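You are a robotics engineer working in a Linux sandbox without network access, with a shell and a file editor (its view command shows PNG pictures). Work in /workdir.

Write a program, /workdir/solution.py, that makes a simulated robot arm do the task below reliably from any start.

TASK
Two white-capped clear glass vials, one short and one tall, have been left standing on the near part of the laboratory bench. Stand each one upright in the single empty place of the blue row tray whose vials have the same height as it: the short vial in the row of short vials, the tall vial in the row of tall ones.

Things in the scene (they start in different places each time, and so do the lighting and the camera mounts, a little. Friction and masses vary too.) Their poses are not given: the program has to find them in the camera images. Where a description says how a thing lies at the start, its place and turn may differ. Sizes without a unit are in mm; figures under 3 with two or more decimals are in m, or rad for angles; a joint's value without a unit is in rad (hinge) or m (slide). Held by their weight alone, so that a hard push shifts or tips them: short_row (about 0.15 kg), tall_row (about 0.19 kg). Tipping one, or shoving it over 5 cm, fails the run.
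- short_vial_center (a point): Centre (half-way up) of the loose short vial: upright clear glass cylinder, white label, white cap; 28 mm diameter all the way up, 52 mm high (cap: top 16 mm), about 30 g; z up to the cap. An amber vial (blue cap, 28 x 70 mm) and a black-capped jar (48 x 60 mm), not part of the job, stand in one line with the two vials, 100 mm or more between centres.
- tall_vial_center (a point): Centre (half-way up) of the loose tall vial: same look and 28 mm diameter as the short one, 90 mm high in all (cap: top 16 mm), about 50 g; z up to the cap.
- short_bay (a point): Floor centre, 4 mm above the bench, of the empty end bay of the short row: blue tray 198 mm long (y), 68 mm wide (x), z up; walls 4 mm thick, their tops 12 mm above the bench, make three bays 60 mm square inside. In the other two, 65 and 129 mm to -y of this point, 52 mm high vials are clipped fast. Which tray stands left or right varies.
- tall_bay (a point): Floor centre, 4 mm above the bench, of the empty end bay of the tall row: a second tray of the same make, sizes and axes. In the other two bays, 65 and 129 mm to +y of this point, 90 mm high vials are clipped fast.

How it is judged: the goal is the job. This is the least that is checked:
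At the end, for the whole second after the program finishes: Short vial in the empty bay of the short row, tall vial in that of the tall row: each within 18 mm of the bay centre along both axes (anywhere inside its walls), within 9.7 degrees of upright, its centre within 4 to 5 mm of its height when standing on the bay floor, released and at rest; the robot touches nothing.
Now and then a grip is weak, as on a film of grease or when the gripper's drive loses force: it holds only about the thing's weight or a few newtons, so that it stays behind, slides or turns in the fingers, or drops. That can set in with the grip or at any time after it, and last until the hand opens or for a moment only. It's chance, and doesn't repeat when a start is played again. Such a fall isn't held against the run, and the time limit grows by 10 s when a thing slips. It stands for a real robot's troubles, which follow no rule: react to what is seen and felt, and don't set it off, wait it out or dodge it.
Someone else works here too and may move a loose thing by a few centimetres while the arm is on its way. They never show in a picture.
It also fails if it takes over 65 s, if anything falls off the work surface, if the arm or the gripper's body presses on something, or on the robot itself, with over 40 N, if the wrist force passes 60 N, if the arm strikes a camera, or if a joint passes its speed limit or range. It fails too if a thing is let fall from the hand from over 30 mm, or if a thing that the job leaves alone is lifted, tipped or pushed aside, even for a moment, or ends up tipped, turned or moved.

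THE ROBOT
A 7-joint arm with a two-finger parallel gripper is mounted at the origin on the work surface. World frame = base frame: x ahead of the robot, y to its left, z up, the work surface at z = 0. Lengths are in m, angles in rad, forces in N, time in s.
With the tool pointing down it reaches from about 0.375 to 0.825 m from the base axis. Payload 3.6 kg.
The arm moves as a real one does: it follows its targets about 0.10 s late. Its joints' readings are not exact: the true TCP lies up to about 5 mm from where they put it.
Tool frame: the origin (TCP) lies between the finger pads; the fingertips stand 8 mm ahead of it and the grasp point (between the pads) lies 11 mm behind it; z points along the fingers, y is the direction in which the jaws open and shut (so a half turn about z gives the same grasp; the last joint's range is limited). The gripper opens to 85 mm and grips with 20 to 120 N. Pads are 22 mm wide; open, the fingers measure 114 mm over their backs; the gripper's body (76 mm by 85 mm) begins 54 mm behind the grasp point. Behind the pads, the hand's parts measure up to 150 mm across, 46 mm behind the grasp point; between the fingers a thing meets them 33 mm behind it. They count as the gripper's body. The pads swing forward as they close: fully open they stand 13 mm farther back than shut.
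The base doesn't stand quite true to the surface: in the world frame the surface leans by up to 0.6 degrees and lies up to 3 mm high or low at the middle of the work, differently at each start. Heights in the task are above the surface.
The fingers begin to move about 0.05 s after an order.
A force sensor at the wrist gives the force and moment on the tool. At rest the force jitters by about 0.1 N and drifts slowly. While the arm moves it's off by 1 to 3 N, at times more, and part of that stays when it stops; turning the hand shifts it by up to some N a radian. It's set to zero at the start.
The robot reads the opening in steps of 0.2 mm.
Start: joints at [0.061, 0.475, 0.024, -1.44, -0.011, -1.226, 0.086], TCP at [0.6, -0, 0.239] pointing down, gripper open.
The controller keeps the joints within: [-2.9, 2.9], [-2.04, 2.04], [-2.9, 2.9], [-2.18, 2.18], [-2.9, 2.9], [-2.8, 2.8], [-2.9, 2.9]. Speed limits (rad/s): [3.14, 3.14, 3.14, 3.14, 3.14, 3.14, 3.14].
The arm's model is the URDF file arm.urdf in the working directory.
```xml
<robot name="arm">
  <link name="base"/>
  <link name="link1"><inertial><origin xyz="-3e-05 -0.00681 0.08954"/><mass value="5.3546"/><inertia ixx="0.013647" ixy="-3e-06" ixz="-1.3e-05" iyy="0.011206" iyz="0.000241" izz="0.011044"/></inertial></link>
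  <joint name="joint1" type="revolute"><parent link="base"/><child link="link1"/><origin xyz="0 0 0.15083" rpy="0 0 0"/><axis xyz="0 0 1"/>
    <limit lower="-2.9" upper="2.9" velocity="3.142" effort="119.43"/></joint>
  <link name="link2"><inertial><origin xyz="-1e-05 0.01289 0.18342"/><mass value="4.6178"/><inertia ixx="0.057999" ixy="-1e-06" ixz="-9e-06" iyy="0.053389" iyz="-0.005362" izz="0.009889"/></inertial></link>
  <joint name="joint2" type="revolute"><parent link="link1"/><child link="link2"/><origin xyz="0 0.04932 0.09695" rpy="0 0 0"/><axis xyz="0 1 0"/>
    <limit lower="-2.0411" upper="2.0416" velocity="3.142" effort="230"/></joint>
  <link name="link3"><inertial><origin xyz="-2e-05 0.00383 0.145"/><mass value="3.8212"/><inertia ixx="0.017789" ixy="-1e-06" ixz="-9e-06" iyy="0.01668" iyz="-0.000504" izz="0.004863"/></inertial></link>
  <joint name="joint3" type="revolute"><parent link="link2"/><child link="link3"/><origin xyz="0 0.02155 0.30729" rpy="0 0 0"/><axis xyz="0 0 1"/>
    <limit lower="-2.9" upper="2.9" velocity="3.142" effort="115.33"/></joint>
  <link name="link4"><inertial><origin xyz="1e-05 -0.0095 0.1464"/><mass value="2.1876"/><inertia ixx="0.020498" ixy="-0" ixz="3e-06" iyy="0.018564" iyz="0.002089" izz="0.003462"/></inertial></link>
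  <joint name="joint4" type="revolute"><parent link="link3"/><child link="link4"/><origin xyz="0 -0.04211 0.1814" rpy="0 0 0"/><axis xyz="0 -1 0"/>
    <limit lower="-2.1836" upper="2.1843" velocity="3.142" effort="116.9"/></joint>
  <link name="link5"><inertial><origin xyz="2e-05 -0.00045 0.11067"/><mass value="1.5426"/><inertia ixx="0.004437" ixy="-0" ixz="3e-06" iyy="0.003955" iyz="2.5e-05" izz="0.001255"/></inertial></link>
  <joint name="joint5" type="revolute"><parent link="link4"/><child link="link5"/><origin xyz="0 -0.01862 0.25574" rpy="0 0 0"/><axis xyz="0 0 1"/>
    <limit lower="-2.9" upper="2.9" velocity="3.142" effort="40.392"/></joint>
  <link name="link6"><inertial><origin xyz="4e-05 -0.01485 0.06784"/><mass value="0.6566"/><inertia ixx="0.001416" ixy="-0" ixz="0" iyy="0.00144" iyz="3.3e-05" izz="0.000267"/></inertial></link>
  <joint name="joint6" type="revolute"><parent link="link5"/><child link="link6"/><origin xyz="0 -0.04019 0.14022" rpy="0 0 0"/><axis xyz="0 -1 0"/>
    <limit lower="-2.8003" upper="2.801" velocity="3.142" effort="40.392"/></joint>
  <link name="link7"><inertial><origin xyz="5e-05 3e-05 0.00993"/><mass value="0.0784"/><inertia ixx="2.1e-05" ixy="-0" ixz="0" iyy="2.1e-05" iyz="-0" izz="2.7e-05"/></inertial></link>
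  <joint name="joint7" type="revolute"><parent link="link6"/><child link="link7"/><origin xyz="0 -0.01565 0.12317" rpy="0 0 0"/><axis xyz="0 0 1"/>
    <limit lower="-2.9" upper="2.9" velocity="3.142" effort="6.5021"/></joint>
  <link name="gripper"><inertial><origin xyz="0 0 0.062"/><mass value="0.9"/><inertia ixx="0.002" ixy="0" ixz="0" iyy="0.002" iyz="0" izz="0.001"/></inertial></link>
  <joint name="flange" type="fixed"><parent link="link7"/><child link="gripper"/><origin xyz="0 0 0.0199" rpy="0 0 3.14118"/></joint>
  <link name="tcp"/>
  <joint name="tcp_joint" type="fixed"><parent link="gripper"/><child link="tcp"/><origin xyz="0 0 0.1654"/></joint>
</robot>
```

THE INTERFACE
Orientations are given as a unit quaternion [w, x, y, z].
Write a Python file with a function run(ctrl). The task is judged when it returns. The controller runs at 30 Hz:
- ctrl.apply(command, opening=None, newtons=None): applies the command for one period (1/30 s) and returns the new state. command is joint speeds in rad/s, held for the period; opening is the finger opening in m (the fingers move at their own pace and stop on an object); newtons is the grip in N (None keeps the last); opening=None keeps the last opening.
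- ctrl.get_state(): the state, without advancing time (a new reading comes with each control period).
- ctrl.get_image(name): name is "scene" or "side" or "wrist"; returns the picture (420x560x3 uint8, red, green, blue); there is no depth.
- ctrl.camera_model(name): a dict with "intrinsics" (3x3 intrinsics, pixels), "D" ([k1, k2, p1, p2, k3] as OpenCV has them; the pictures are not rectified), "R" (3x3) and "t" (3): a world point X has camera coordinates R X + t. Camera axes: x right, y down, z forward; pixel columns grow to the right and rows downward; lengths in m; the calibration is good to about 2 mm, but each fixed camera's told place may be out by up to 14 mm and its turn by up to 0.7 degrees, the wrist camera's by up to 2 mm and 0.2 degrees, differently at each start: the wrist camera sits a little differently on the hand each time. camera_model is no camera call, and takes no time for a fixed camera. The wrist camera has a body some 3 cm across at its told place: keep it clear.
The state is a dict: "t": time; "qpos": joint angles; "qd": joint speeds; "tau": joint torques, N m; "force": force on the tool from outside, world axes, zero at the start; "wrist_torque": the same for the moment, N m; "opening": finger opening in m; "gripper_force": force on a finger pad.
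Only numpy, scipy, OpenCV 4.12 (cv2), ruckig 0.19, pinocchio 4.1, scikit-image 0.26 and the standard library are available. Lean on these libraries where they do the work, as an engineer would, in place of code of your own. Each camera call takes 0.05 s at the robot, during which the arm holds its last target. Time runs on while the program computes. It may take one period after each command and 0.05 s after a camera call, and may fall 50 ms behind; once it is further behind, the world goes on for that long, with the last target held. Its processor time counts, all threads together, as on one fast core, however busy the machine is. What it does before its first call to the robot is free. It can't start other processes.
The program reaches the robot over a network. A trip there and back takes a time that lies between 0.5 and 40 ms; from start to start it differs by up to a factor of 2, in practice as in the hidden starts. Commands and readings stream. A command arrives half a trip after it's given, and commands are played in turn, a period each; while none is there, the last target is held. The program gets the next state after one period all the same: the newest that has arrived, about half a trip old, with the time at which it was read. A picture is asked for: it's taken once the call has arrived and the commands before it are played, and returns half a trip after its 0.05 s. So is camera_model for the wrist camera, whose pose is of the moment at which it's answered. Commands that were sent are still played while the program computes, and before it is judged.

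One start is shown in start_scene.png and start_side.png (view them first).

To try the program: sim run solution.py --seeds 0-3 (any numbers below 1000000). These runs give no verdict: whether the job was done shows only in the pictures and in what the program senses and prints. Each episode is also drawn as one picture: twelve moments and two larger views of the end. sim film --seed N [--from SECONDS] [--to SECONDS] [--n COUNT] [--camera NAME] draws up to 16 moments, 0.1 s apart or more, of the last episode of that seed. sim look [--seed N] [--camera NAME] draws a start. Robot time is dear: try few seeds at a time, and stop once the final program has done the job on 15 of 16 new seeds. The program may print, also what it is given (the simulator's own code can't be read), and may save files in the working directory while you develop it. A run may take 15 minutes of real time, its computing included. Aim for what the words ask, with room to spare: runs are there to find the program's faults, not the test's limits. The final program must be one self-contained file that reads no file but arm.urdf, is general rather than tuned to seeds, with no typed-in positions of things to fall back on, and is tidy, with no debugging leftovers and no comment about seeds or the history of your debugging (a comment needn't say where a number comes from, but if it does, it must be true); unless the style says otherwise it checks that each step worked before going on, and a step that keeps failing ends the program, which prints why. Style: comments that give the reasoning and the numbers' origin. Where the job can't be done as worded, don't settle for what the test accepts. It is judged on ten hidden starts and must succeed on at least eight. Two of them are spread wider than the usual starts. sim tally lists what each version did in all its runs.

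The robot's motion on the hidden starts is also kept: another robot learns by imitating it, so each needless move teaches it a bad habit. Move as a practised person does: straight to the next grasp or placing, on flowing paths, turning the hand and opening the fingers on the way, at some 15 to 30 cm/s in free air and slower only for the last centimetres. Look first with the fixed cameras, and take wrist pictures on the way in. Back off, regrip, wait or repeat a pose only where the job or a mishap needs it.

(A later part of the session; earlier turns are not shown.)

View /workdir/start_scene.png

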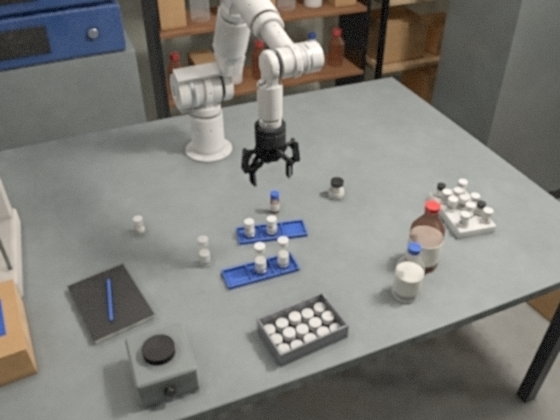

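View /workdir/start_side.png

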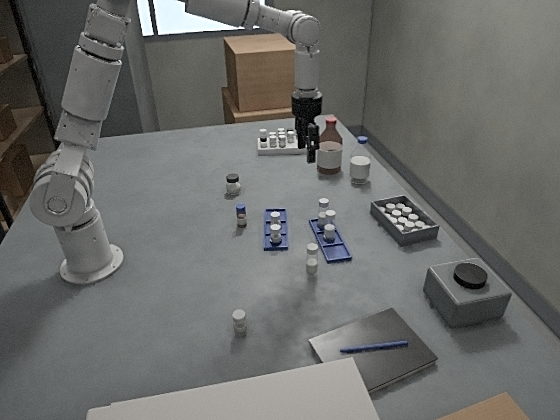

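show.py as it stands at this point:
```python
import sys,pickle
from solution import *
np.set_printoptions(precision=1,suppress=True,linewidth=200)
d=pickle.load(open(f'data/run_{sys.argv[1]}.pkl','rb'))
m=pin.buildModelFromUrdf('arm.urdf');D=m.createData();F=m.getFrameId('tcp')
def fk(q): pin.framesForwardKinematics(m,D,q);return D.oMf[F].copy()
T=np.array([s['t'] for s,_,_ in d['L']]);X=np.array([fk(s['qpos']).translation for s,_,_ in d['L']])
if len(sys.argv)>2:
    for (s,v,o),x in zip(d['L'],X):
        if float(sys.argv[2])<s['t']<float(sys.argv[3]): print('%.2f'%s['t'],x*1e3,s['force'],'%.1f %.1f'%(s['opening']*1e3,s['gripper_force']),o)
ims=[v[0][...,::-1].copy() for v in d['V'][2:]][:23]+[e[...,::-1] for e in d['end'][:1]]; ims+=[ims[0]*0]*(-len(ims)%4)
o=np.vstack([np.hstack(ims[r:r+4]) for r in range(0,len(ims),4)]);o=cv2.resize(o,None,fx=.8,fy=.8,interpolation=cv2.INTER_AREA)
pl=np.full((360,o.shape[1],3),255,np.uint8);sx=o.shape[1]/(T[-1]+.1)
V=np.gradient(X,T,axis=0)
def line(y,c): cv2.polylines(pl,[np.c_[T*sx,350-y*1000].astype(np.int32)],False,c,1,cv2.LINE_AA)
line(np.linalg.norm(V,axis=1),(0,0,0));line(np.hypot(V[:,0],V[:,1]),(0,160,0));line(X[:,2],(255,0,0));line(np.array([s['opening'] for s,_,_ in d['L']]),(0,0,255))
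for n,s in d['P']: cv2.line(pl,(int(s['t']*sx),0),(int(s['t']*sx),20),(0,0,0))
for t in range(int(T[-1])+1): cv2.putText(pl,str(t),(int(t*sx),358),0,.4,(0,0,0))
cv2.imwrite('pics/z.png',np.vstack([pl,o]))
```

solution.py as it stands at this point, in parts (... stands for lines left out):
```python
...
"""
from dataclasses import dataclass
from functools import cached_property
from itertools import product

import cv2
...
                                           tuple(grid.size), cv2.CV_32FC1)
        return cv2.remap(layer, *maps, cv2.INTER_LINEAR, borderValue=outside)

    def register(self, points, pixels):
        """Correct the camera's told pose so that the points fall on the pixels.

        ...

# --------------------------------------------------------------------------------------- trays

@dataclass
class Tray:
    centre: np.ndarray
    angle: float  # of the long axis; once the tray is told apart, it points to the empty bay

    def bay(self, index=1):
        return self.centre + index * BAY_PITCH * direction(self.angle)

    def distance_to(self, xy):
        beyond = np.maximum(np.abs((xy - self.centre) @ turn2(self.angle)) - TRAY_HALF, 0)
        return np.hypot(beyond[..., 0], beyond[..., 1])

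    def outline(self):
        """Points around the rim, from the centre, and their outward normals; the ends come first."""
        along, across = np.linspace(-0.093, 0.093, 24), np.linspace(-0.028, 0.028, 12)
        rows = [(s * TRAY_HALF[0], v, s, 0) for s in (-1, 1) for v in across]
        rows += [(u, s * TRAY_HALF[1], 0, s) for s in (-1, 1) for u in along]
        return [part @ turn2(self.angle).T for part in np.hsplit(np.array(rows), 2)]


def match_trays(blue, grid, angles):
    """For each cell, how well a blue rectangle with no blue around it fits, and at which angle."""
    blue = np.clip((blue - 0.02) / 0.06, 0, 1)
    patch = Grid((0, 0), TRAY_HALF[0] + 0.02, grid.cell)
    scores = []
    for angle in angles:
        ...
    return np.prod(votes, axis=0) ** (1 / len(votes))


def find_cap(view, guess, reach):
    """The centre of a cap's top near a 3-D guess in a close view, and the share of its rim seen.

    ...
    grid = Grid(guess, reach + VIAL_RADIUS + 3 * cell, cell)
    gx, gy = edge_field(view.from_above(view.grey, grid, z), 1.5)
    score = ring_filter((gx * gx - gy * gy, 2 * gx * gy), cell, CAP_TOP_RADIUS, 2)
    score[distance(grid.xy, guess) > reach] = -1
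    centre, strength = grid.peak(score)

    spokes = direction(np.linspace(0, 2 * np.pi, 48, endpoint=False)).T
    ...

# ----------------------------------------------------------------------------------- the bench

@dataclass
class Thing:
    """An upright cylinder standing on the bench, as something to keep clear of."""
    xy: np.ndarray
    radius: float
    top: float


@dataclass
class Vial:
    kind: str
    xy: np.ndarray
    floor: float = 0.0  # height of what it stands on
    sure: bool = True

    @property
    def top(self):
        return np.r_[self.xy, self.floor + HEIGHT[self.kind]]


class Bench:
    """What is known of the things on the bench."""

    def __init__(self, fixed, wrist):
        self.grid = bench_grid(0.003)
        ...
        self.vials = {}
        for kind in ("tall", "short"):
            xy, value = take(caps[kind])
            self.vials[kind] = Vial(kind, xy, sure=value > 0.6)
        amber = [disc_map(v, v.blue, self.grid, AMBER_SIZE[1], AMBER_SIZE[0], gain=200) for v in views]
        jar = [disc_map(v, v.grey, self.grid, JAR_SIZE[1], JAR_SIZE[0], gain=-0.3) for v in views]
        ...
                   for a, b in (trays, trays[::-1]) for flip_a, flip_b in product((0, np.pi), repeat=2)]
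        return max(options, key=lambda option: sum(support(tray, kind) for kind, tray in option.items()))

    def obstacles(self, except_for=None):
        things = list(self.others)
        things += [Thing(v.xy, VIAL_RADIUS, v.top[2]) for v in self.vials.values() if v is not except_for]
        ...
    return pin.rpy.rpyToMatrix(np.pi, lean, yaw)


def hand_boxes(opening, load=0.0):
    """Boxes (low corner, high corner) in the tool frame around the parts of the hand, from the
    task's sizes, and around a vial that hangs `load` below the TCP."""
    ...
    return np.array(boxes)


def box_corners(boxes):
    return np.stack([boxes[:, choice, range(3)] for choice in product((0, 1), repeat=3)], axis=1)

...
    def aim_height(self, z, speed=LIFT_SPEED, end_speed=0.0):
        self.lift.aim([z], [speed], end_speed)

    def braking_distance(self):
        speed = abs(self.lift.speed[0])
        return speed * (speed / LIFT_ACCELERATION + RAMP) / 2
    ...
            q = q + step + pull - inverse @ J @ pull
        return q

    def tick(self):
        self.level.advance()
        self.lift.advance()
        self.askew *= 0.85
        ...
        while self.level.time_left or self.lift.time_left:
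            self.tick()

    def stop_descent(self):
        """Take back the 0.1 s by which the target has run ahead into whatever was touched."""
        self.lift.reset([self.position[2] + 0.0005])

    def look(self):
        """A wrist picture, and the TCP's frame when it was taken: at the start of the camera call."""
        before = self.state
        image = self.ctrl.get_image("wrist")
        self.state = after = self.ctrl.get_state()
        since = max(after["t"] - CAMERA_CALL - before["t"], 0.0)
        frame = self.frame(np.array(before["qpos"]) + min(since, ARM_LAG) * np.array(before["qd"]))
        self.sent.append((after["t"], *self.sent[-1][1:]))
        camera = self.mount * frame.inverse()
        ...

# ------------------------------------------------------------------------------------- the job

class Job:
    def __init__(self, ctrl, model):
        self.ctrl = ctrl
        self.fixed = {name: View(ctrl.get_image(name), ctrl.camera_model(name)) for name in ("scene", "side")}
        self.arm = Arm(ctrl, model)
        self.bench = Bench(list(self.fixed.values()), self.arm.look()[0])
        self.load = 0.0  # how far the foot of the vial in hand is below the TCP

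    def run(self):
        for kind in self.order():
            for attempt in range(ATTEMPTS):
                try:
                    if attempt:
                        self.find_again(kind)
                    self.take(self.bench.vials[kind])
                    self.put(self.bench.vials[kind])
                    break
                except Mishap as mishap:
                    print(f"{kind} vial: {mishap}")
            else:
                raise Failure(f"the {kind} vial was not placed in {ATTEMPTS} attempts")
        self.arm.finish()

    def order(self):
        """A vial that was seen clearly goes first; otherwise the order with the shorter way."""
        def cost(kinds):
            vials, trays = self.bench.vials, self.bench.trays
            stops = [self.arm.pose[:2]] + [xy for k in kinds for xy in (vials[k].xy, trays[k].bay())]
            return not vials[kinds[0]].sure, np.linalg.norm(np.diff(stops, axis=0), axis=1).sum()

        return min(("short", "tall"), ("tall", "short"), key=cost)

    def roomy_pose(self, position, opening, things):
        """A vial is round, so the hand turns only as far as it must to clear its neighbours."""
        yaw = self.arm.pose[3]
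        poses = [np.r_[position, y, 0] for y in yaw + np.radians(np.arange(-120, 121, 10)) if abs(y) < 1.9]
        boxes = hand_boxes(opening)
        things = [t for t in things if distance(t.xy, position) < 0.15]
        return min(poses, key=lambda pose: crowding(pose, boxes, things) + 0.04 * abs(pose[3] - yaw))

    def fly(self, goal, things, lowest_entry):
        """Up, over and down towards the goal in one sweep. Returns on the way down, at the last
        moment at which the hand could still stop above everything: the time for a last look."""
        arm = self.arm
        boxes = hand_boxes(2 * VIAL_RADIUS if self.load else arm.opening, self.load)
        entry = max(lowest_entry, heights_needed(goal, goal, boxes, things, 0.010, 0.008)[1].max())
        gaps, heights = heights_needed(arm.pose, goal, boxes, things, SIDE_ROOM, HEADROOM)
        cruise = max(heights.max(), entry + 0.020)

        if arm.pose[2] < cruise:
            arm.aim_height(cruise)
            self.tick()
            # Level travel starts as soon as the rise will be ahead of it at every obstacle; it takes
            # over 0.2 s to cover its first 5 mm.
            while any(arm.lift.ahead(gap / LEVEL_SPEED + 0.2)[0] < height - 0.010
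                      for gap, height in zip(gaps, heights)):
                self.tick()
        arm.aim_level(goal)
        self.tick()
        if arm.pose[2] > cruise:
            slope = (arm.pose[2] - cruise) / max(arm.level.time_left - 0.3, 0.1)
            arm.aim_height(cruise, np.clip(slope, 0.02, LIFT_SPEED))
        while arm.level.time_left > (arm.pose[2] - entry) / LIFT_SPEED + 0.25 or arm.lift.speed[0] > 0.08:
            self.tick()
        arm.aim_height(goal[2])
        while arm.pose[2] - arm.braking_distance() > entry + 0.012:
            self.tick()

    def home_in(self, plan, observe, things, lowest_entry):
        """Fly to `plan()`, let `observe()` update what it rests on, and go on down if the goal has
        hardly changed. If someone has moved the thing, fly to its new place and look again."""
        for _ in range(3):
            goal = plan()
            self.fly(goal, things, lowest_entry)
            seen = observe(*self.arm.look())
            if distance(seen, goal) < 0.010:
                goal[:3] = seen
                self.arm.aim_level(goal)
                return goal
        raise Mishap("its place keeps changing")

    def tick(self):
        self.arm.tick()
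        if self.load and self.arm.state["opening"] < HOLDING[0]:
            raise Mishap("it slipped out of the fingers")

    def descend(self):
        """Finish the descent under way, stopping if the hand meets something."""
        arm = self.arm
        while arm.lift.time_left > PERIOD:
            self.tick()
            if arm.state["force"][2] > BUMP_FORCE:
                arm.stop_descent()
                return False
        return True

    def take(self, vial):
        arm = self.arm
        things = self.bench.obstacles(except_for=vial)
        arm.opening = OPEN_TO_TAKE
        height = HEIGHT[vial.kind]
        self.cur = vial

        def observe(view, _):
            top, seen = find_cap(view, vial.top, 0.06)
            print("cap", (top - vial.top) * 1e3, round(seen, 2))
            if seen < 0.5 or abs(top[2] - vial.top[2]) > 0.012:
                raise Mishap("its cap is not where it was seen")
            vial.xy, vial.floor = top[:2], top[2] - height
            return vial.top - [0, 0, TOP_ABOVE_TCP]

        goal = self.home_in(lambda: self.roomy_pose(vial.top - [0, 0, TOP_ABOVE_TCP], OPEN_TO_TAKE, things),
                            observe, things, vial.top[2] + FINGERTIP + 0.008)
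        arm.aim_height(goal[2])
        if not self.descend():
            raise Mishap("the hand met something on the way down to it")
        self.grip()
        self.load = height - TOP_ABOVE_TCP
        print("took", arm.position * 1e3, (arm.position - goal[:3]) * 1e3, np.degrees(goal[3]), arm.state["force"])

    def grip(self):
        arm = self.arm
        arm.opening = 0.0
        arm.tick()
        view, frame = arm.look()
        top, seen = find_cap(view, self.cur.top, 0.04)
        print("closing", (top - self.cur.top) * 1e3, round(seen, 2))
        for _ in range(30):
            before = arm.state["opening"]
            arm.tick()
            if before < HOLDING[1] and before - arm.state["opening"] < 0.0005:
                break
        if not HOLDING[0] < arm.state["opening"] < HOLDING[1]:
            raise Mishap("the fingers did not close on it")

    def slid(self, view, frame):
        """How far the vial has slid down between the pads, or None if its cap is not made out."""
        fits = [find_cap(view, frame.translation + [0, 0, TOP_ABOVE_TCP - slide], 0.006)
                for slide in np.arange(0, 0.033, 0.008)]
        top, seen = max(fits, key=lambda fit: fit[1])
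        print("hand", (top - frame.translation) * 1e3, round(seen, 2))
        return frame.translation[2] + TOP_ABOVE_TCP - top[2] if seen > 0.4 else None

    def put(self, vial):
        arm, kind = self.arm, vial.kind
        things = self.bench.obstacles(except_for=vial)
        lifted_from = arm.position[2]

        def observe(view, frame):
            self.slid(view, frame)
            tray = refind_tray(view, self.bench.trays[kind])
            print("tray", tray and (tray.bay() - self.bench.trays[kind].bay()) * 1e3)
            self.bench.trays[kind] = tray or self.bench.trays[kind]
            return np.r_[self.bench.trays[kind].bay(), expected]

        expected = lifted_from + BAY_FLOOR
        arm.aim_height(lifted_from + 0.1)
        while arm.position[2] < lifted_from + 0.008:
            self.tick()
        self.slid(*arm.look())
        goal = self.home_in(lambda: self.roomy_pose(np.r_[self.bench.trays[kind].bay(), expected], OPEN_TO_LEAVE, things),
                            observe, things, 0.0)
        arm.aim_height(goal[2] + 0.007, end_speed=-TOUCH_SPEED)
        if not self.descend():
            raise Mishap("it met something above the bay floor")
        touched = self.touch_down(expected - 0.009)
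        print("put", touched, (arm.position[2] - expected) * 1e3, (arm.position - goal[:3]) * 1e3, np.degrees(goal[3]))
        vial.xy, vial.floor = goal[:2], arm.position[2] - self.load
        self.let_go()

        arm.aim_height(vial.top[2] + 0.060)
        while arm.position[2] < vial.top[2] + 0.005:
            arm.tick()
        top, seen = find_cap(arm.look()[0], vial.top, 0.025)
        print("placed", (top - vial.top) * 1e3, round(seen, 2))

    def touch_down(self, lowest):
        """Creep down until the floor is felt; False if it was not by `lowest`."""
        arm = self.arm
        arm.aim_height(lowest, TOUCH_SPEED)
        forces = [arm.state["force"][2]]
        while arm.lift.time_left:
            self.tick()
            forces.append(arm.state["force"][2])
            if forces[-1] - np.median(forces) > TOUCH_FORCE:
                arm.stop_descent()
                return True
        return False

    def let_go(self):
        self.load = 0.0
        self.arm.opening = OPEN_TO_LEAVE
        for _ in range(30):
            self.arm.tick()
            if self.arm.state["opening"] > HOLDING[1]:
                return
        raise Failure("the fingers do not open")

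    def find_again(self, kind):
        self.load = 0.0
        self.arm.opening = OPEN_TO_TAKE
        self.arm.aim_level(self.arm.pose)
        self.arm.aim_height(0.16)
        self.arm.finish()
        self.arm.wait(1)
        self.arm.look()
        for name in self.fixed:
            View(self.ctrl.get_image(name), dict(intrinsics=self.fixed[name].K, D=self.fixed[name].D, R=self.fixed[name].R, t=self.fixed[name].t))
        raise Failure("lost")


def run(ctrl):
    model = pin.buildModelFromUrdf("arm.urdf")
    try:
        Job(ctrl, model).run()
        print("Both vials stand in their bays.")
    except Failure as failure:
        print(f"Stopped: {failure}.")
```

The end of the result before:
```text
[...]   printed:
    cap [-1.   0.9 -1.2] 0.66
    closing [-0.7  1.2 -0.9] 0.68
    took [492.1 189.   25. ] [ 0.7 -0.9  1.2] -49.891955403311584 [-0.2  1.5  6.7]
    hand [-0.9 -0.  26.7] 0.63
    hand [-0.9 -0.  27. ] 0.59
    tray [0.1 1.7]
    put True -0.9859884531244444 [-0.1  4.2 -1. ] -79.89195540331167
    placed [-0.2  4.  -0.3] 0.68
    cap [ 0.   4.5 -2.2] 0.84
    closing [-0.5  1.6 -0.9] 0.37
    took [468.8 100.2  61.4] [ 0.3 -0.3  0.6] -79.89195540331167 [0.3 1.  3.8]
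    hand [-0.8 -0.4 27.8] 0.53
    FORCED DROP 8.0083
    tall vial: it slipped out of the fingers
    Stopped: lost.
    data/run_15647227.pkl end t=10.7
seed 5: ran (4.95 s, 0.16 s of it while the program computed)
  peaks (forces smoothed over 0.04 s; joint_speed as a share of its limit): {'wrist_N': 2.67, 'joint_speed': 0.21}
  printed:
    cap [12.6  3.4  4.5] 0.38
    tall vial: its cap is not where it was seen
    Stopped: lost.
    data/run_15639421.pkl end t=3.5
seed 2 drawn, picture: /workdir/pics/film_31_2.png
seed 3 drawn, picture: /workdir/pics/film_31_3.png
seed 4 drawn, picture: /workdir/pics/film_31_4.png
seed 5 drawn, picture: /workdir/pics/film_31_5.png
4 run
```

```bash
cd /workdir; python show.py 15651148; cp pics/z.png pics/za.png; python - <<'E'
import pickle,cv2,numpy as np
r=[]
for n in('15647227','15651148','15657101'):
    V=pickle.load(open(f'data/run_{n}.pkl','rb'))['V']
    r.append(np.hstack([v[0] for v in V[-3:]]))
V=pickle.load(open(f'data/run_15639421.pkl','rb'))['V'];r.append(np.hstack([v[0] for v in V[2:5]]))
cv2.imwrite('pics/z.png',np.vstack(r)[...,::-1])
E
```

View /workdir/pics/z.png

View /workdir/pics/za.png

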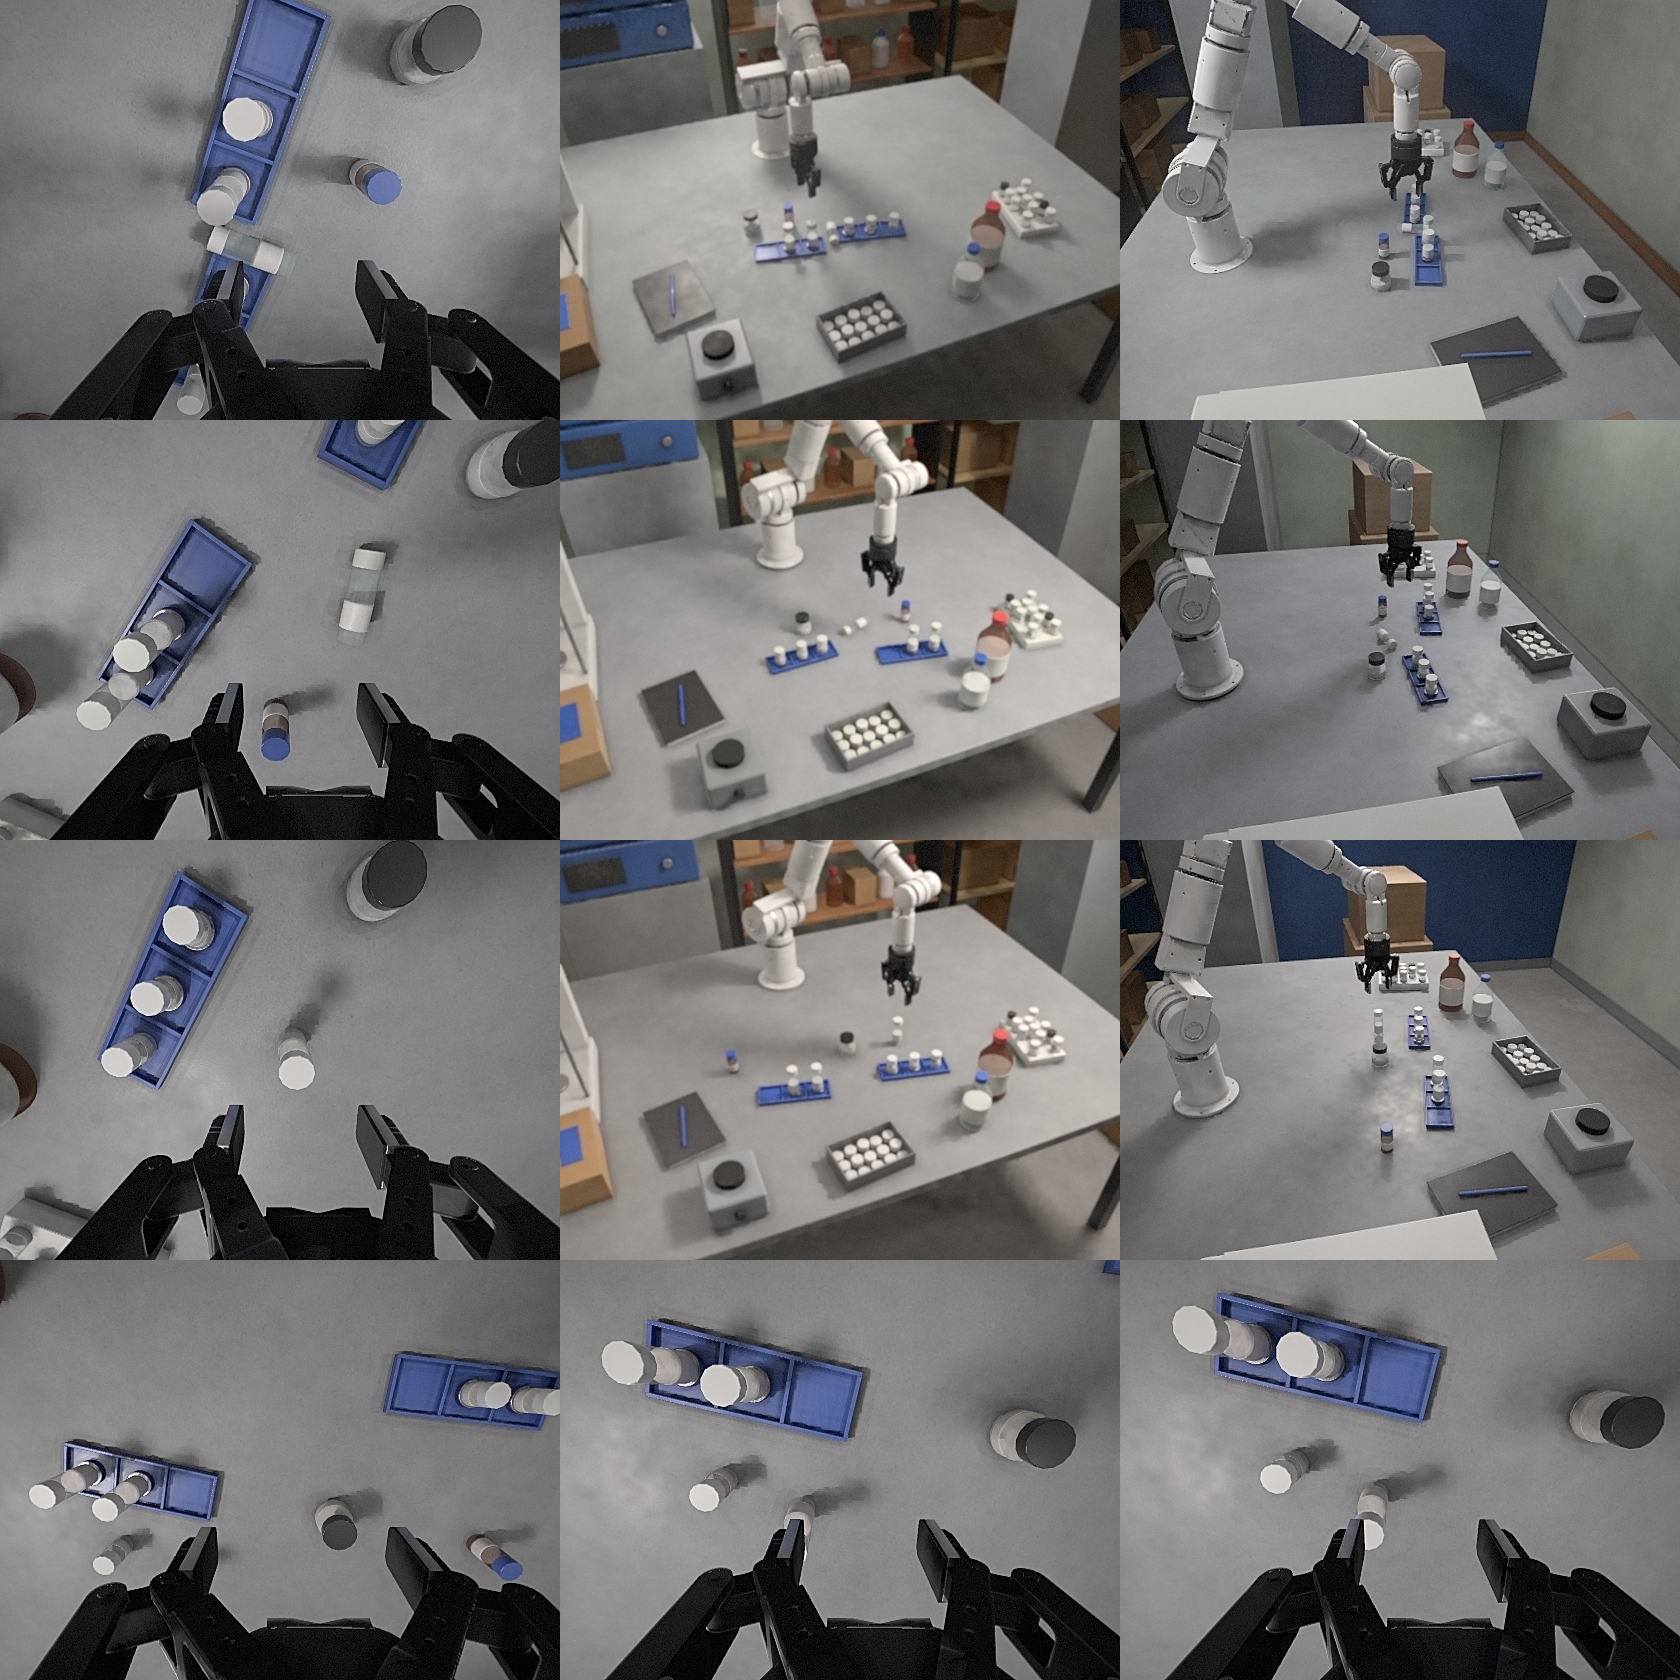

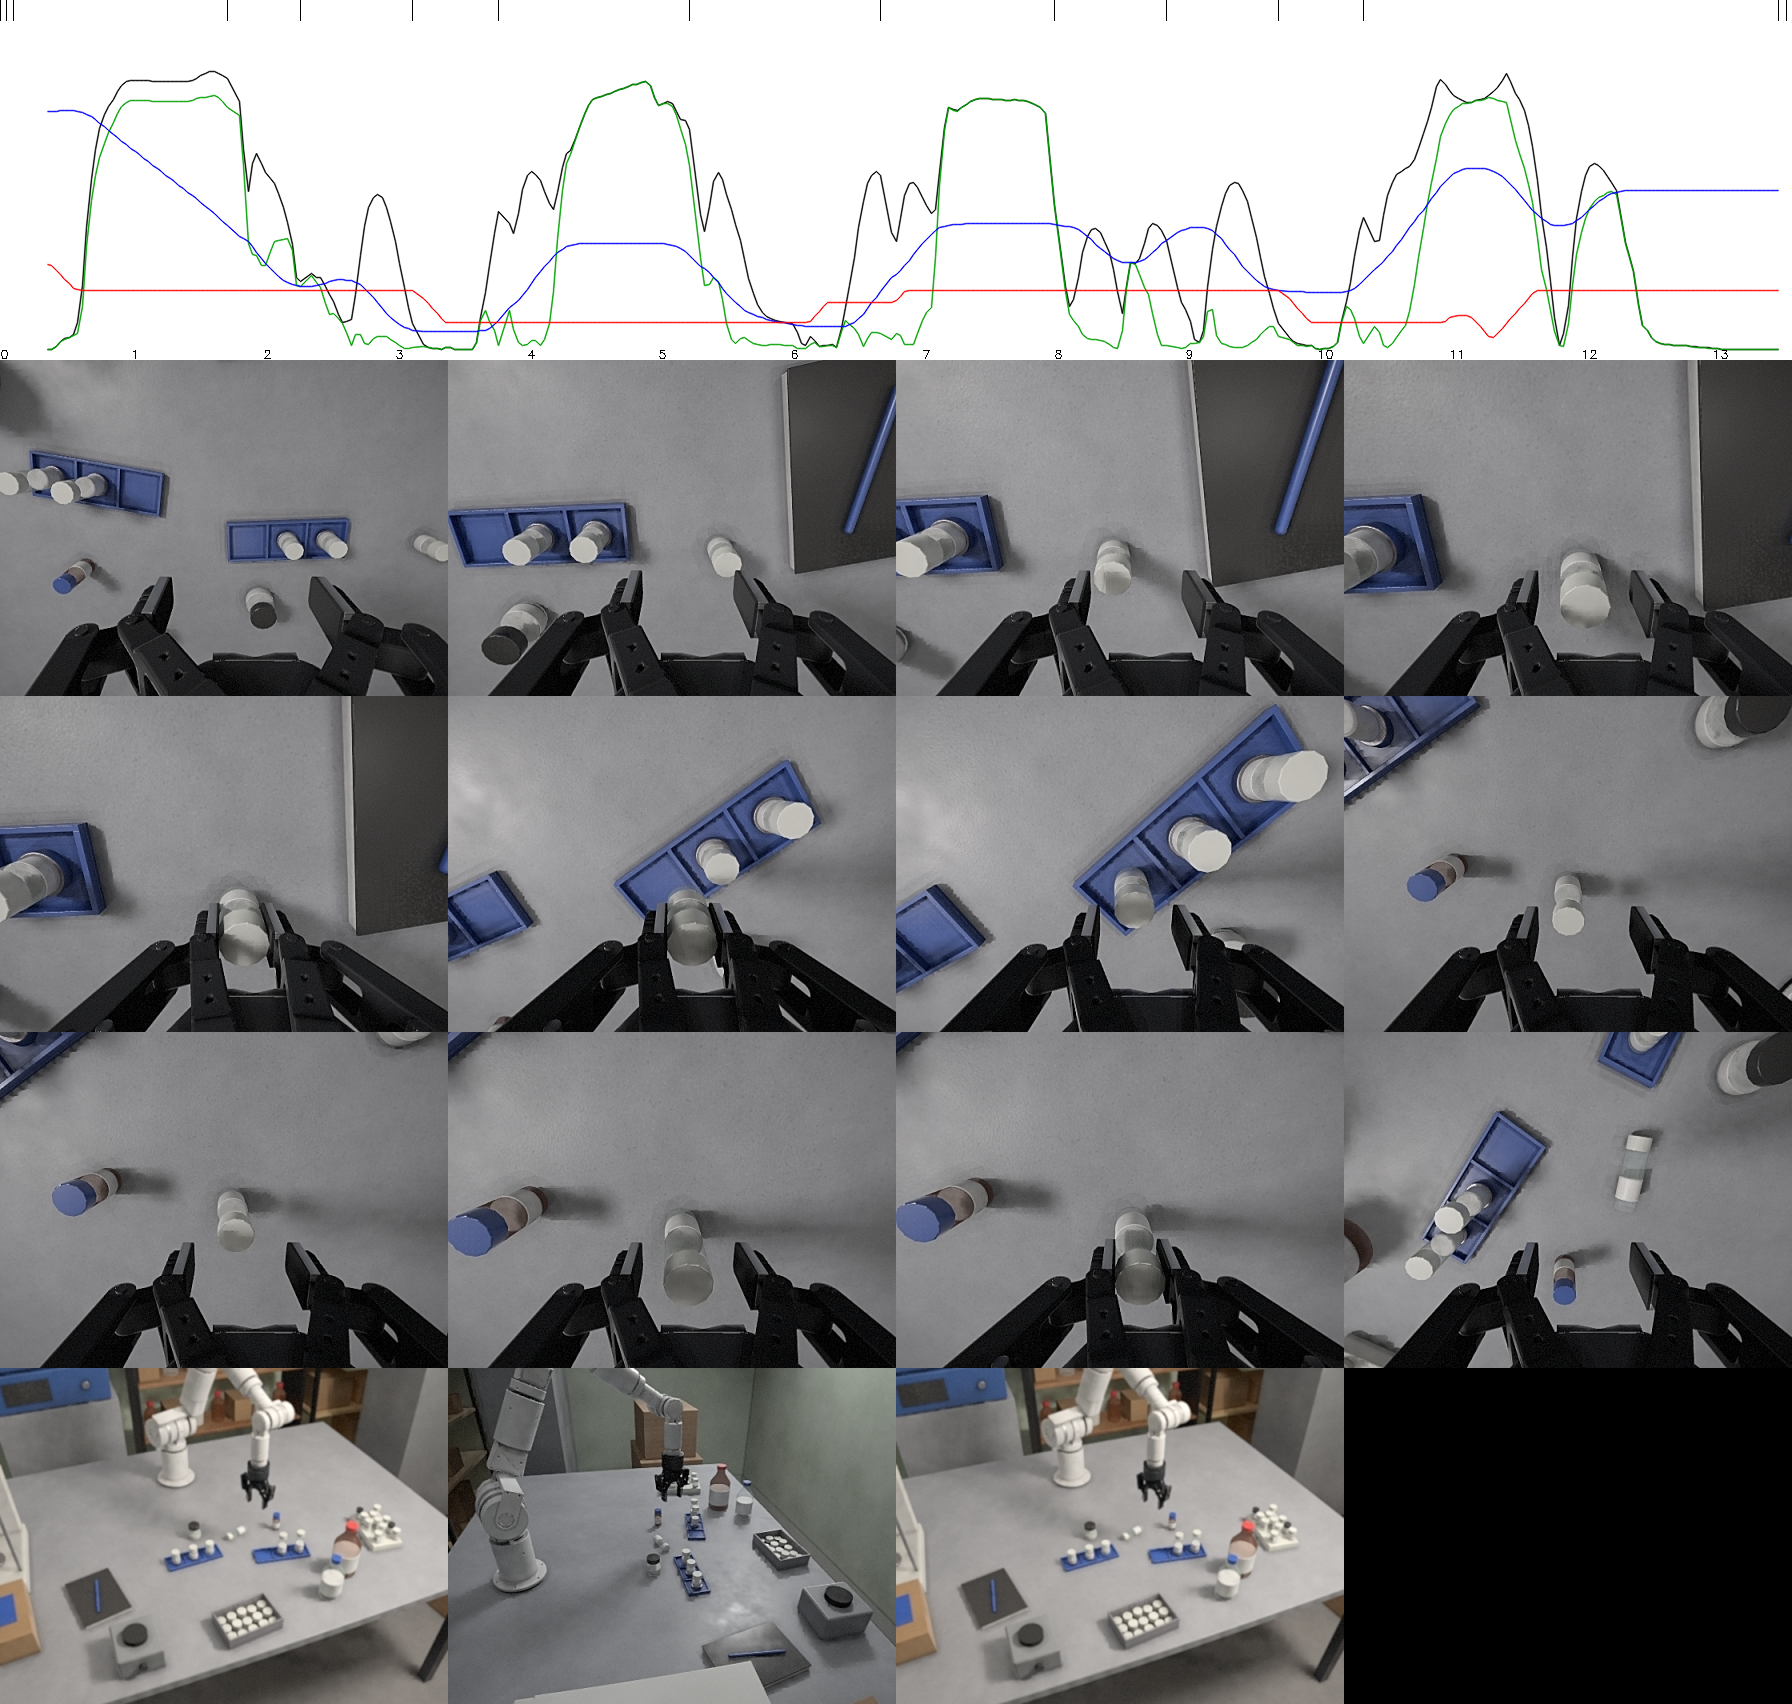

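```bash
cd /workdir; cp solution.py v1.txt; python - <<'E'
s=open('solution.py').read()
def rep(a,b):
    global s
    assert a in s,a
    s=s.replace(a,b)
def between(a,b,new):
    global s
    i=s.index(a);j=s.index(b,i);s=s[:i]+new+s[j:]

# ---- cap finder keeps away from known things
rep("def find_cap(view, guess, reach):","def find_cap(view, guess, reach, things=()):")
rep('''    score[distance(grid.xy, guess) > reach] = -1
    centre, strength''','''    score[(distance(grid.xy, guess) > reach) | view.covered_by(things, grid, z, 0.7)] = -1
    centre, strength''')
rep('''    def register(self''','''    def covered_by(self, things, grid, z, share=1.0):
        """The cells of a level plane that this camera sees in line with the upper part of a thing,
        or with that share of its width."""
        mask, eye = np.zeros(grid.size[::-1], np.uint8), self.eye
        for thing in things:
            if thing.top > WALL_TOP:
                for level in np.linspace(thing.top, 0.015 if share >= 1 else 0.045, 8):
                    scale = (eye[2] - z) / (eye[2] - level)
                    cell = (eye[:2] + (thing.xy - eye[:2]) * scale - grid.origin) / grid.cell
                    cv2.circle(mask, np.round(cell).astype(int), round(share * thing.radius * scale / grid.cell), 1, -1)
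        return mask > 0

    def register(self''')

between("def hand_boxes","def box_corners",'''@dataclass
class Load:
    """A vial in the hand, in the tool frame."""
    vial: Vial
    foot: np.ndarray
    axis: np.ndarray  # from foot to cap


def hand_boxes(opening, load=None):
    """Boxes (low corner, high corner) in the tool frame around the parts of the hand, from the
    task's sizes, and around the two ends of its load."""
    fingers, knuckles = opening / 2 + 0.0145, max(opening / 2 + 0.033, 0.064)
    boxes = [[(-0.012, -fingers, -0.030), (0.012, fingers, FINGERTIP)],
             [(-0.020, -knuckles, -0.100), (0.020, knuckles, -0.030)],
             [(-0.043, -0.043, -0.300), (0.043, 0.043, -0.065)],
             [(0.060, -0.030, -0.155), (0.100, 0.010, -0.115)]]  # the wrist camera
    if load:
        for along in (VIAL_RADIUS, HEIGHT[load.vial.kind] - VIAL_RADIUS):
            centre = load.foot + along * load.axis
            boxes.append([centre - VIAL_RADIUS, centre + VIAL_RADIUS])
    return np.array(boxes)


''')
between("    def braking_distance","    def solve",'')
between("    def stop_descent","    def look",'''    def stop_descent(self):
        """Take back the 0.1 s by which the target has run ahead into whatever was touched."""
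        self.lift.reset([self.position[2] + 0.0005])

    def brake(self):
        pose = self.pose
        coast = self.level.speed * (np.hypot(*self.level.speed[:2]) / LEVEL_ACCELERATION + RAMP) / 2
        self.aim_level(pose + np.insert(coast, 2, 0))
        self.lift.reset([pose[2]])

''')
between("class Job:","def run(ctrl)",'''class Job:
    def __init__(self, ctrl, model):
        self.ctrl = ctrl
        self.fixed = {name: View(ctrl.get_image(name), ctrl.camera_model(name)) for name in ("scene", "side")}
        self.arm = Arm(ctrl, model)
        self.bench = Bench(list(self.fixed.values()), self.arm.look()[0])
        self.load = None

    def run(self):
        for vial in self.order():
            self.deliver(vial)
        self.arm.finish()

    def order(self):
        """A vial that was seen clearly goes first; otherwise the order with the shorter way."""
        def cost(vials):
            stops = [self.arm.pose[:2]] + [xy for v in vials for xy in (v.xy, self.bench.trays[v.kind].bay())]
            return not vials[0].clear, np.linalg.norm(np.diff(stops, axis=0), axis=1).sum()

        return min(permutations(self.bench.vials.values()), key=cost)

    def deliver(self, vial):
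        for _ in range(ATTEMPTS):
            try:
                if vial.lost:
                    self.search(vial)
                if not self.bench.in_its_bay(vial):
                    self.take_upright(vial)
                    self.put_in_bay(vial)
                return
            except Mishap as mishap:
                print(f"The {vial.kind} vial: {mishap}.")
                self.arm.brake()
                if self.load:
                    self.put_down_here()
        raise Failure(f"the {vial.kind} vial was not placed in {ATTEMPTS} attempts")

    # Moves that all the steps share.

    def tick(self):
        """One period of motion, feeling whether the vial is still between the pads."""
        self.arm.tick()
        if self.load and self.arm.state["opening"] < HOLDING[0]:
            vial, self.load = self.load.vial, None
            self.arm.opening = OPEN_TO_TAKE
            # One that slid out on the spot is probably still standing there.
            position = self.arm.position
            vial.lost = distance(position, vial.xy) > 0.010 or position[2] > vial.top[2] + 0.030
            vial.xy = position[:2] if vial.lost else vial.xy
            raise Mishap("it slipped out of the fingers")

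    def fly(self, goal, things, hover=0.0, glance=None):
        """Up, over and down in one sweep, to just above everything at the goal. Returns as the level
        travel ends, while the hand is still coming down, so that a descent can follow without a stop.

        `glance()` may take a picture on the way in and return a better goal."""
        arm = self.arm
        boxes = hand_boxes(2 * VIAL_RADIUS if self.load else arm.opening, self.load)
        hover = max(hover, heights_needed(goal, goal, boxes, things, 0.010, 0.015)[1].max())
        far = distance(goal, arm.pose) > 0.05
        gaps, heights = heights_needed(arm.pose, goal, boxes, things, SIDE_ROOM if far else 0.010,
                                       HEADROOM if far else 0.015)
        cruise = max(heights.max(), hover + (0.020 if far else 0.0))

        climbing = arm.pose[2] < cruise
        if climbing:
            arm.aim_height(cruise)
            self.tick()
            # Level travel starts as soon as the rise will be ahead of it at every obstacle; it takes
            # over 0.2 s to cover its first 5 mm.
            while any(arm.lift.ahead(gap / LEVEL_SPEED + 0.2)[0] < height - 0.010
                      for gap, height in zip(gaps, heights)):
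                self.tick()
        arm.aim_level(goal)
        self.tick()
        if not climbing:
            slope = (arm.pose[2] - cruise) / max(arm.level.time_left - 0.3, 0.1)
            arm.aim_height(cruise, np.clip(slope, 0.05, LIFT_SPEED))
        if glance and far:
            while arm.level.time_left > 0.75:
                self.tick()
            goal = glance()
            arm.aim_level(goal)
        while arm.level.time_left > (arm.pose[2] - hover) / LIFT_SPEED + 0.25:
            self.tick()
        arm.aim_height(hover)
        self.tick()
        while arm.level.time_left > 0.12 or arm.lift.time_left > 0.45:
            self.tick()
        return goal

    def home_in(self, plan, observe, things, hover=0.0, early=False):
        """Fly to `plan()` and let `observe()` check what it rests on from a wrist picture. If someone
        has moved the thing, go over to its new place and look again."""
        def glance():
            observe(*self.arm.look())
            return plan(goal)

        goal = plan(self.arm.pose)
        for _ in range(3):
            goal = self.fly(goal, things, hover, glance if early else None)
            if not observe(*self.arm.look()):
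                raise Mishap("it is not where it was seen")
            flown, goal = goal, plan(goal)
            if distance(goal, flown) < 0.010 and np.allclose(goal[3:], flown[3:]):
                self.arm.aim_level(goal)
                return goal
        raise Mishap("its place keeps changing")

    def descend(self, z, end_speed=0.0):
        arm = self.arm
        arm.aim_height(z, end_speed=end_speed)
        while arm.lift.time_left > PERIOD:
            self.tick()
            if arm.state["force"][2] > BUMP_FORCE:
                arm.stop_descent()
                return False
        return True

    def touch_down(self, z, doubt):
        """Go down to about height z, creeping through the doubtful part; whether something was felt."""
        arm = self.arm
        if arm.pose[2] > z + doubt + 0.003 and not self.descend(z + doubt, -TOUCH_SPEED):
            return True
        arm.aim_height(z - doubt, TOUCH_SPEED)
        forces = [arm.state["force"][2]]
        while arm.lift.time_left or len(forces) < 6:
            self.tick()
            forces.append(arm.state["force"][2])
            if forces[-1] - np.median(forces) > TOUCH_FORCE:
                arm.stop_descent()
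                return True
        return False

    def grip(self):
        arm = self.arm
        arm.opening = 0.0
        for _ in range(45):
            before = arm.state["opening"]
            arm.tick()
            if before < HOLDING[0] or (before < HOLDING[1] and before - arm.state["opening"] < 0.0005):
                break
        if not HOLDING[0] < arm.state["opening"] < HOLDING[1]:
            arm.opening = OPEN_TO_TAKE
            raise Mishap("the fingers did not close on it")

    def let_go(self):
        self.load = None
        self.arm.opening = OPEN_TO_LEAVE
        for _ in range(45):
            self.arm.tick()
            if self.arm.state["opening"] > HOLDING[1]:
                return
        raise Failure("the fingers do not open")

    def roomy_pose(self, place, lean, like, opening, things):
        """The hand's pose for the TCP position `place(rotation)`. A standing vial is round, so the
        hand turns from the pose `like` only as far as it must to clear the neighbours."""
        boxes = hand_boxes(opening)
        best, best_cost = None, np.inf
        for turn in sorted(np.radians(np.arange(-180, 181, 10)), key=abs):
            # The first bit of turning costs extra, so that small corrections leave the hand as it is.
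            cost = 0.04 * abs(turn) + 0.02 * (turn != 0)
            if cost >= best_cost:
                break
            yaw = like[3] + turn
            pose = np.r_[place(hand_rotation(yaw, lean)), yaw, lean]
            cost += crowding(pose, boxes, things)
            if cost < best_cost and self.arm.can_reach(pose):
                best, best_cost = pose, cost
        if best is None:
            raise Failure("the arm cannot reach the place")
        return best

    # Taking a vial and putting it down.

    def take_upright(self, vial):
        arm = self.arm
        things = self.bench.obstacles(except_for=vial)
        arm.opening = OPEN_TO_TAKE

        def plan(like):
            return self.roomy_pose(lambda _: vial.top - [0, 0, TOP_ABOVE_TCP], 0.0, like, OPEN_TO_TAKE, things)

        vial.lost = True  # until it is in the hand
        goal = self.home_in(plan, lambda view, _: self.bench.follow_cap(vial, view, 0.06), things,
                            hover=vial.top[2] + FINGERTIP + 0.015, early=True)
        for _ in range(3):
            if not self.descend(goal[2]):
                raise Mishap("the hand met something on the way down to it")
            self.grip()
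            print("took", arm.position * 1e3, (arm.position - goal[:3]) * 1e3, np.degrees(goal[3]), arm.state["t"])
            self.load = Load(vial, np.array([0, 0, HEIGHT[vial.kind] - TOP_ABOVE_TCP]), np.array([0, 0, -1.0]))
            vial.floor, vial.lost = arm.position[2] - self.load.foot[2], False
            if self.lift_off():
                return
            print(f"The {vial.kind} vial: the grip is weak, so it is set down and gripped again.")
            arm.brake()
            self.put_down_here()
        raise Mishap("the grip stays weak")

    def lift_off(self):
        """Start lifting straight up; whether the vial comes along, by pad force and by sight."""
        arm = self.arm
        start, foot = arm.position[2], self.load.foot[2]
        arm.aim_height(start + 0.08)
        while arm.position[2] < start + 0.008:
            self.tick()
            if arm.state["gripper_force"] < GRIP_FORCE / 3:
                return False
        self.measure_load(*arm.look())
        return self.load.foot[2] < foot + 0.004

    def measure_load(self, view, frame):
        """See how far a vial held by the cap has slid down between the pads."""
        load = self.load
        if load.axis[2] > -0.99:
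            return
        fits = [find_cap(view, frame.translation + [0, 0, TOP_ABOVE_TCP - slide], 0.006)
                for slide in np.arange(0, 0.033, 0.008)]
        top, seen = max(fits, key=lambda fit: fit[1])
        print("hand", (top - frame.translation) * 1e3, round(seen, 2), self.arm.state["gripper_force"])
        foot = frame.translation[2] - top[2] + HEIGHT[load.vial.kind]
        if seen > 0.45 and foot > load.foot[2] + 0.003:  # less is within the measurement's scatter
            load.foot[2] = foot

    def height_to_stand(self, floor):
        """The TCP height at which the load's foot is on that floor."""
        return floor - (hand_rotation(*self.arm.pose[3:]) @ self.load.foot)[2]

    def put_down_here(self):
        arm = self.arm
        try:
            self.tick()
            self.measure_load(*arm.look())
            self.touch_down(self.height_to_stand(self.load.vial.floor), 0.005)
        finally:
            self.let_go()

    def put_in_bay(self, vial):
        arm, load, trays = self.arm, self.load, self.bench.trays
        things = self.bench.obstacles(except_for=vial)
        floor = vial.floor + BAY_FLOOR

        def plan(like):
            foot = np.r_[trays[vial.kind].bay(), floor]
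            return self.roomy_pose(lambda rotation: foot - rotation @ load.foot, 0.0, like, OPEN_TO_LEAVE, things)

        def observe(view, frame):
            self.measure_load(view, frame)
            tray = refind_tray(view, trays[vial.kind])
            print("tray", tray and (tray.bay() - trays[vial.kind].bay()) * 1e3)
            trays[vial.kind] = tray or trays[vial.kind]
            return True

        goal = self.home_in(plan, observe, things)
        vial.xy = trays[vial.kind].bay()
        touched = self.touch_down(goal[2], 0.008)
        print("put", touched, (arm.position - goal[:3]) * 1e3, np.degrees(goal[3]), arm.state["t"])
        vial.floor, vial.lost = floor + arm.position[2] - goal[2], True
        self.let_go()

        arm.aim_height(vial.top[2] + 0.060)
        while arm.position[2] < vial.top[2] + 0.005:
            arm.tick()
        if not (self.bench.follow_cap(vial, arm.look()[0], 0.025) and self.bench.in_its_bay(vial)):
            raise Mishap("it is not seen standing in its bay")
        vial.lost = False

    # Mishaps.

    def search(self, vial):
        arm = self.arm
        arm.opening = OPEN_TO_TAKE
        self.fly(np.r_[vial.xy, 0, arm.pose[3], 0], self.bench.obstacles(), hover=0.17)
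        arm.finish()
        for _ in range(2):
            arm.wait(0.5)
            arm.look()
        for name in self.fixed:
            View(self.ctrl.get_image(name), dict(intrinsics=self.fixed[name].K, D=self.fixed[name].D, R=self.fixed[name].R, t=self.fixed[name].t))
        raise Failure("lost")


''')
rep("from itertools import product","from itertools import permutations, product")
rep("    sure: bool = True\n","    clear: bool = True  # seen well in the first pictures\n    lost: bool = False  # has to be searched for\n")
rep("sure=value > 0.6","clear=value > 0.7")
rep('''    def obstacles(self''','''    def follow_cap(self, vial, view, reach):
        """Update a standing vial from a close wrist picture; whether its cap was seen."""
        top, seen = find_cap(view, vial.top, reach, self.obstacles(except_for=vial))
        print("cap", (top - vial.top) * 1e3, round(seen, 2))
        if seen < 0.5 or abs(top[2] - vial.top[2]) > 0.012:
            return False
        vial.xy, vial.floor = top[:2], top[2] - HEIGHT[vial.kind]
        return True

    def in_its_bay(self, vial):
        tray = self.trays[vial.kind]
        return np.abs((vial.xy - tray.bay()) @ turn2(tray.angle)).max() < BAY_PLAY + 0.003

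    def obstacles(self''')
rep('''    def tick(self):
        self.level.advance()''','''    def can_reach(self, goal, via=None):
        """Whether the joints stay inside their ranges on the way to a pose."""
        q, start = self.wanted, self.pose
        limit = self.model.upperPositionLimit - 0.05
        limit[5] = 2.1  # folded further, the camera could meet the forearm
        for end in [goal] if via is None else [via, goal]:
            for pose in np.linspace(start, end, 3 + int(3 * np.abs(end - start).max()))[1:]:
                q = self.solve(q, pose[:3], hand_rotation(*pose[3:]))
            start = end
            if np.any(np.abs(q) > limit) or np.linalg.norm(self.frame(q).translation - end[:3]) > 0.002:
                return False
        return True

    def tick(self):
        self.level.advance()''')
open('solution.py','w').write(s)
E
sed -i 's/v.sure/v.clear/' t4.py
echo '{"drop":34,"grip":1,"ticks":3,"gap":0.032}' > cfg.json; sim run dev.py --seeds 3-8
```

```text
seed 3: ran (8.57 s, 0.2 s of it while the program computed)
  peaks (forces smoothed over 0.04 s; joint_speed as a share of its limit): {'wrist_N': 3.18, 'joint_speed': 0.3}; upsets: ['short_vial was moved 25 mm at 1.1 s']
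  printed:
    cap [-17.   13.4  -2.7] 0.85
    cap [-1.4  0.8 -2.6] 0.79
    took [ 527.4 -298.    18.8] [-0.7 -0.2 -0.9] 0.08385552621416163 3.2917
    hand [ 1.4 -1.2 28.1] 0.71 19.892839193344116
    FORCED DROP 4.4083
    The short vial: it slipped out of the fingers.
    Stopped: lost.
    data/run_15812329.pkl end t=7.2
seed 4: ran (13.27 s, 0.22 s of it while the program computed)
  peaks (forces smoothed over 0.04 s; joint_speed as a share of its limit): {'wrist_N': 20.6, 'joint_speed': 0.44}
  printed:
    cap [-1.7  1.  -2.5] 0.5
    cap [0.7 0.4 1.3] 0.83
    took [492.2 189.6  25. ] [ 0.7 -0.8  1.2] -49.891955403311584 2.7417
    hand [-0.6 -0.1 27.2] 0.63 19.772412478923798
    FORCED DROP 3.8583
    hand [ 0.5  0.2 25.3] 0.33 0.0
    tray None
    The short vial: it slipped out of the fingers.
    cap [-4.9  3.5 -8.3] 0.55
    cap [5.1 0.8 6.3] 0.78
    took [469.4  98.8  61.7] [ 0.7 -1.6  0.7] -79.77849229658254 6.3083
    hand [-1.4  2.3 26.6] 0.57 20.53906112909317
    hand [-1.8 -0.3 28.6] 0.51 21.896139308810234
    tray [-1.1  0.4]
    put True [ 0.1 -0.8 -3.2] -79.77849229658254 9.2833
    cap [-9.2 -0.1  0.7] 0.5
    The tall vial: it is not seen standing in its bay.
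    Stopped: lost.
    data/run_15817280.pkl end t=11.9
seed 5: ran (7.55 s, 0.21 s of it while the program computed)
  peaks (forces smoothed over 0.04 s; joint_speed as a share of its limit): {'wrist_N': 3.53, 'joint_speed': 0.53}
  printed:
    cap [ 5.7 31.7 -0.9] 0.34
    cap [-0.8  3.6 -3.5] 0.85
    took [413.6 159.3  58.9] [-0.  -0.2 -0.6] 0.2680260829561194 3.0
    hand [ 0.8 -1.4 28.4] 0.68 19.89316016435623
    FORCED DROP 4.1167
    The tall vial: it slipped out of the fingers.
    Stopped: lost.
    data/run_15812584.pkl end t=6.2
seed 6: ran (7.57 s, 0.22 s of it while the program computed)
  peaks (forces smoothed over 0.04 s; joint_speed as a share of its limit): {'wrist_N': 3.36, 'joint_speed': 0.51}
  printed:
    cap [0.4 2.8 3. ] 0.62
    cap [-2.1  0.5 -2.9] 0.81
    took [460.6 -84.7  62.5] [-0.2 -1.  -0.6] 0.31420742989208494 2.7083
    hand [ 1.2 -1.8 28.4] 0.73 19.862681329250336
    FORCED DROP 3.825
    The tall vial: it slipped out of the fingers.
    Stopped: lost.
    data/run_15811821.pkl end t=6.2
seed 7: ran (7.42 s, 0.2 s of it while the program computed)
  peaks (forces smoothed over 0.04 s; joint_speed as a share of its limit): {'wrist_N': 5.0, 'joint_speed': 0.43}
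  printed:
    cap [-0.5 -1.   2.3] 0.83
    cap [-1.4  1.1 -2.1] 0.83
    took [513.1  11.6  26.4] [ 1.4 -0.5  1.3] 0.29173876532230436 2.3917
    hand [-0.3 -0.4 25.3] 0.76 19.7522534430027
    FORCED DROP 3.5083
    The short vial: it slipped out of the fingers.
    Stopped: lost.
    data/run_15819252.pkl end t=6.0
seed 8: ran (7.89 s, 0.21 s of it while the program computed)
  peaks (forces smoothed over 0.04 s; joint_speed as a share of its limit): {'wrist_N': 2.93, 'joint_speed': 0.61}
  printed:
    cap [-3.6  3.4 -3. ] 0.81
    cap [ 0.4  1.1 -0. ] 0.85
    took [441.1  -6.8  59.4] [-0.2 -2.3 -0.5] 0.11296913670072382 2.7333
    hand [ 1.5 -0.4 28.8] 0.67 19.812919422984123
    FORCED DROP 3.85
    The tall vial: it slipped out of the fingers.
    Stopped: lost.
    data/run_15820544.pkl end t=6.5
seed 3 drawn, picture: /workdir/pics/film_37_3.png
seed 4 drawn, picture: /workdir/pics/film_37_4.png
seed 5 drawn, picture: /workdir/pics/film_37_5.png
seed 6 drawn, picture: /workdir/pics/film_37_6.png
seed 7 drawn, picture: /workdir/pics/film_37_7.png
seed 8 drawn, picture: /workdir/pics/film_37_8.png
6 run
```

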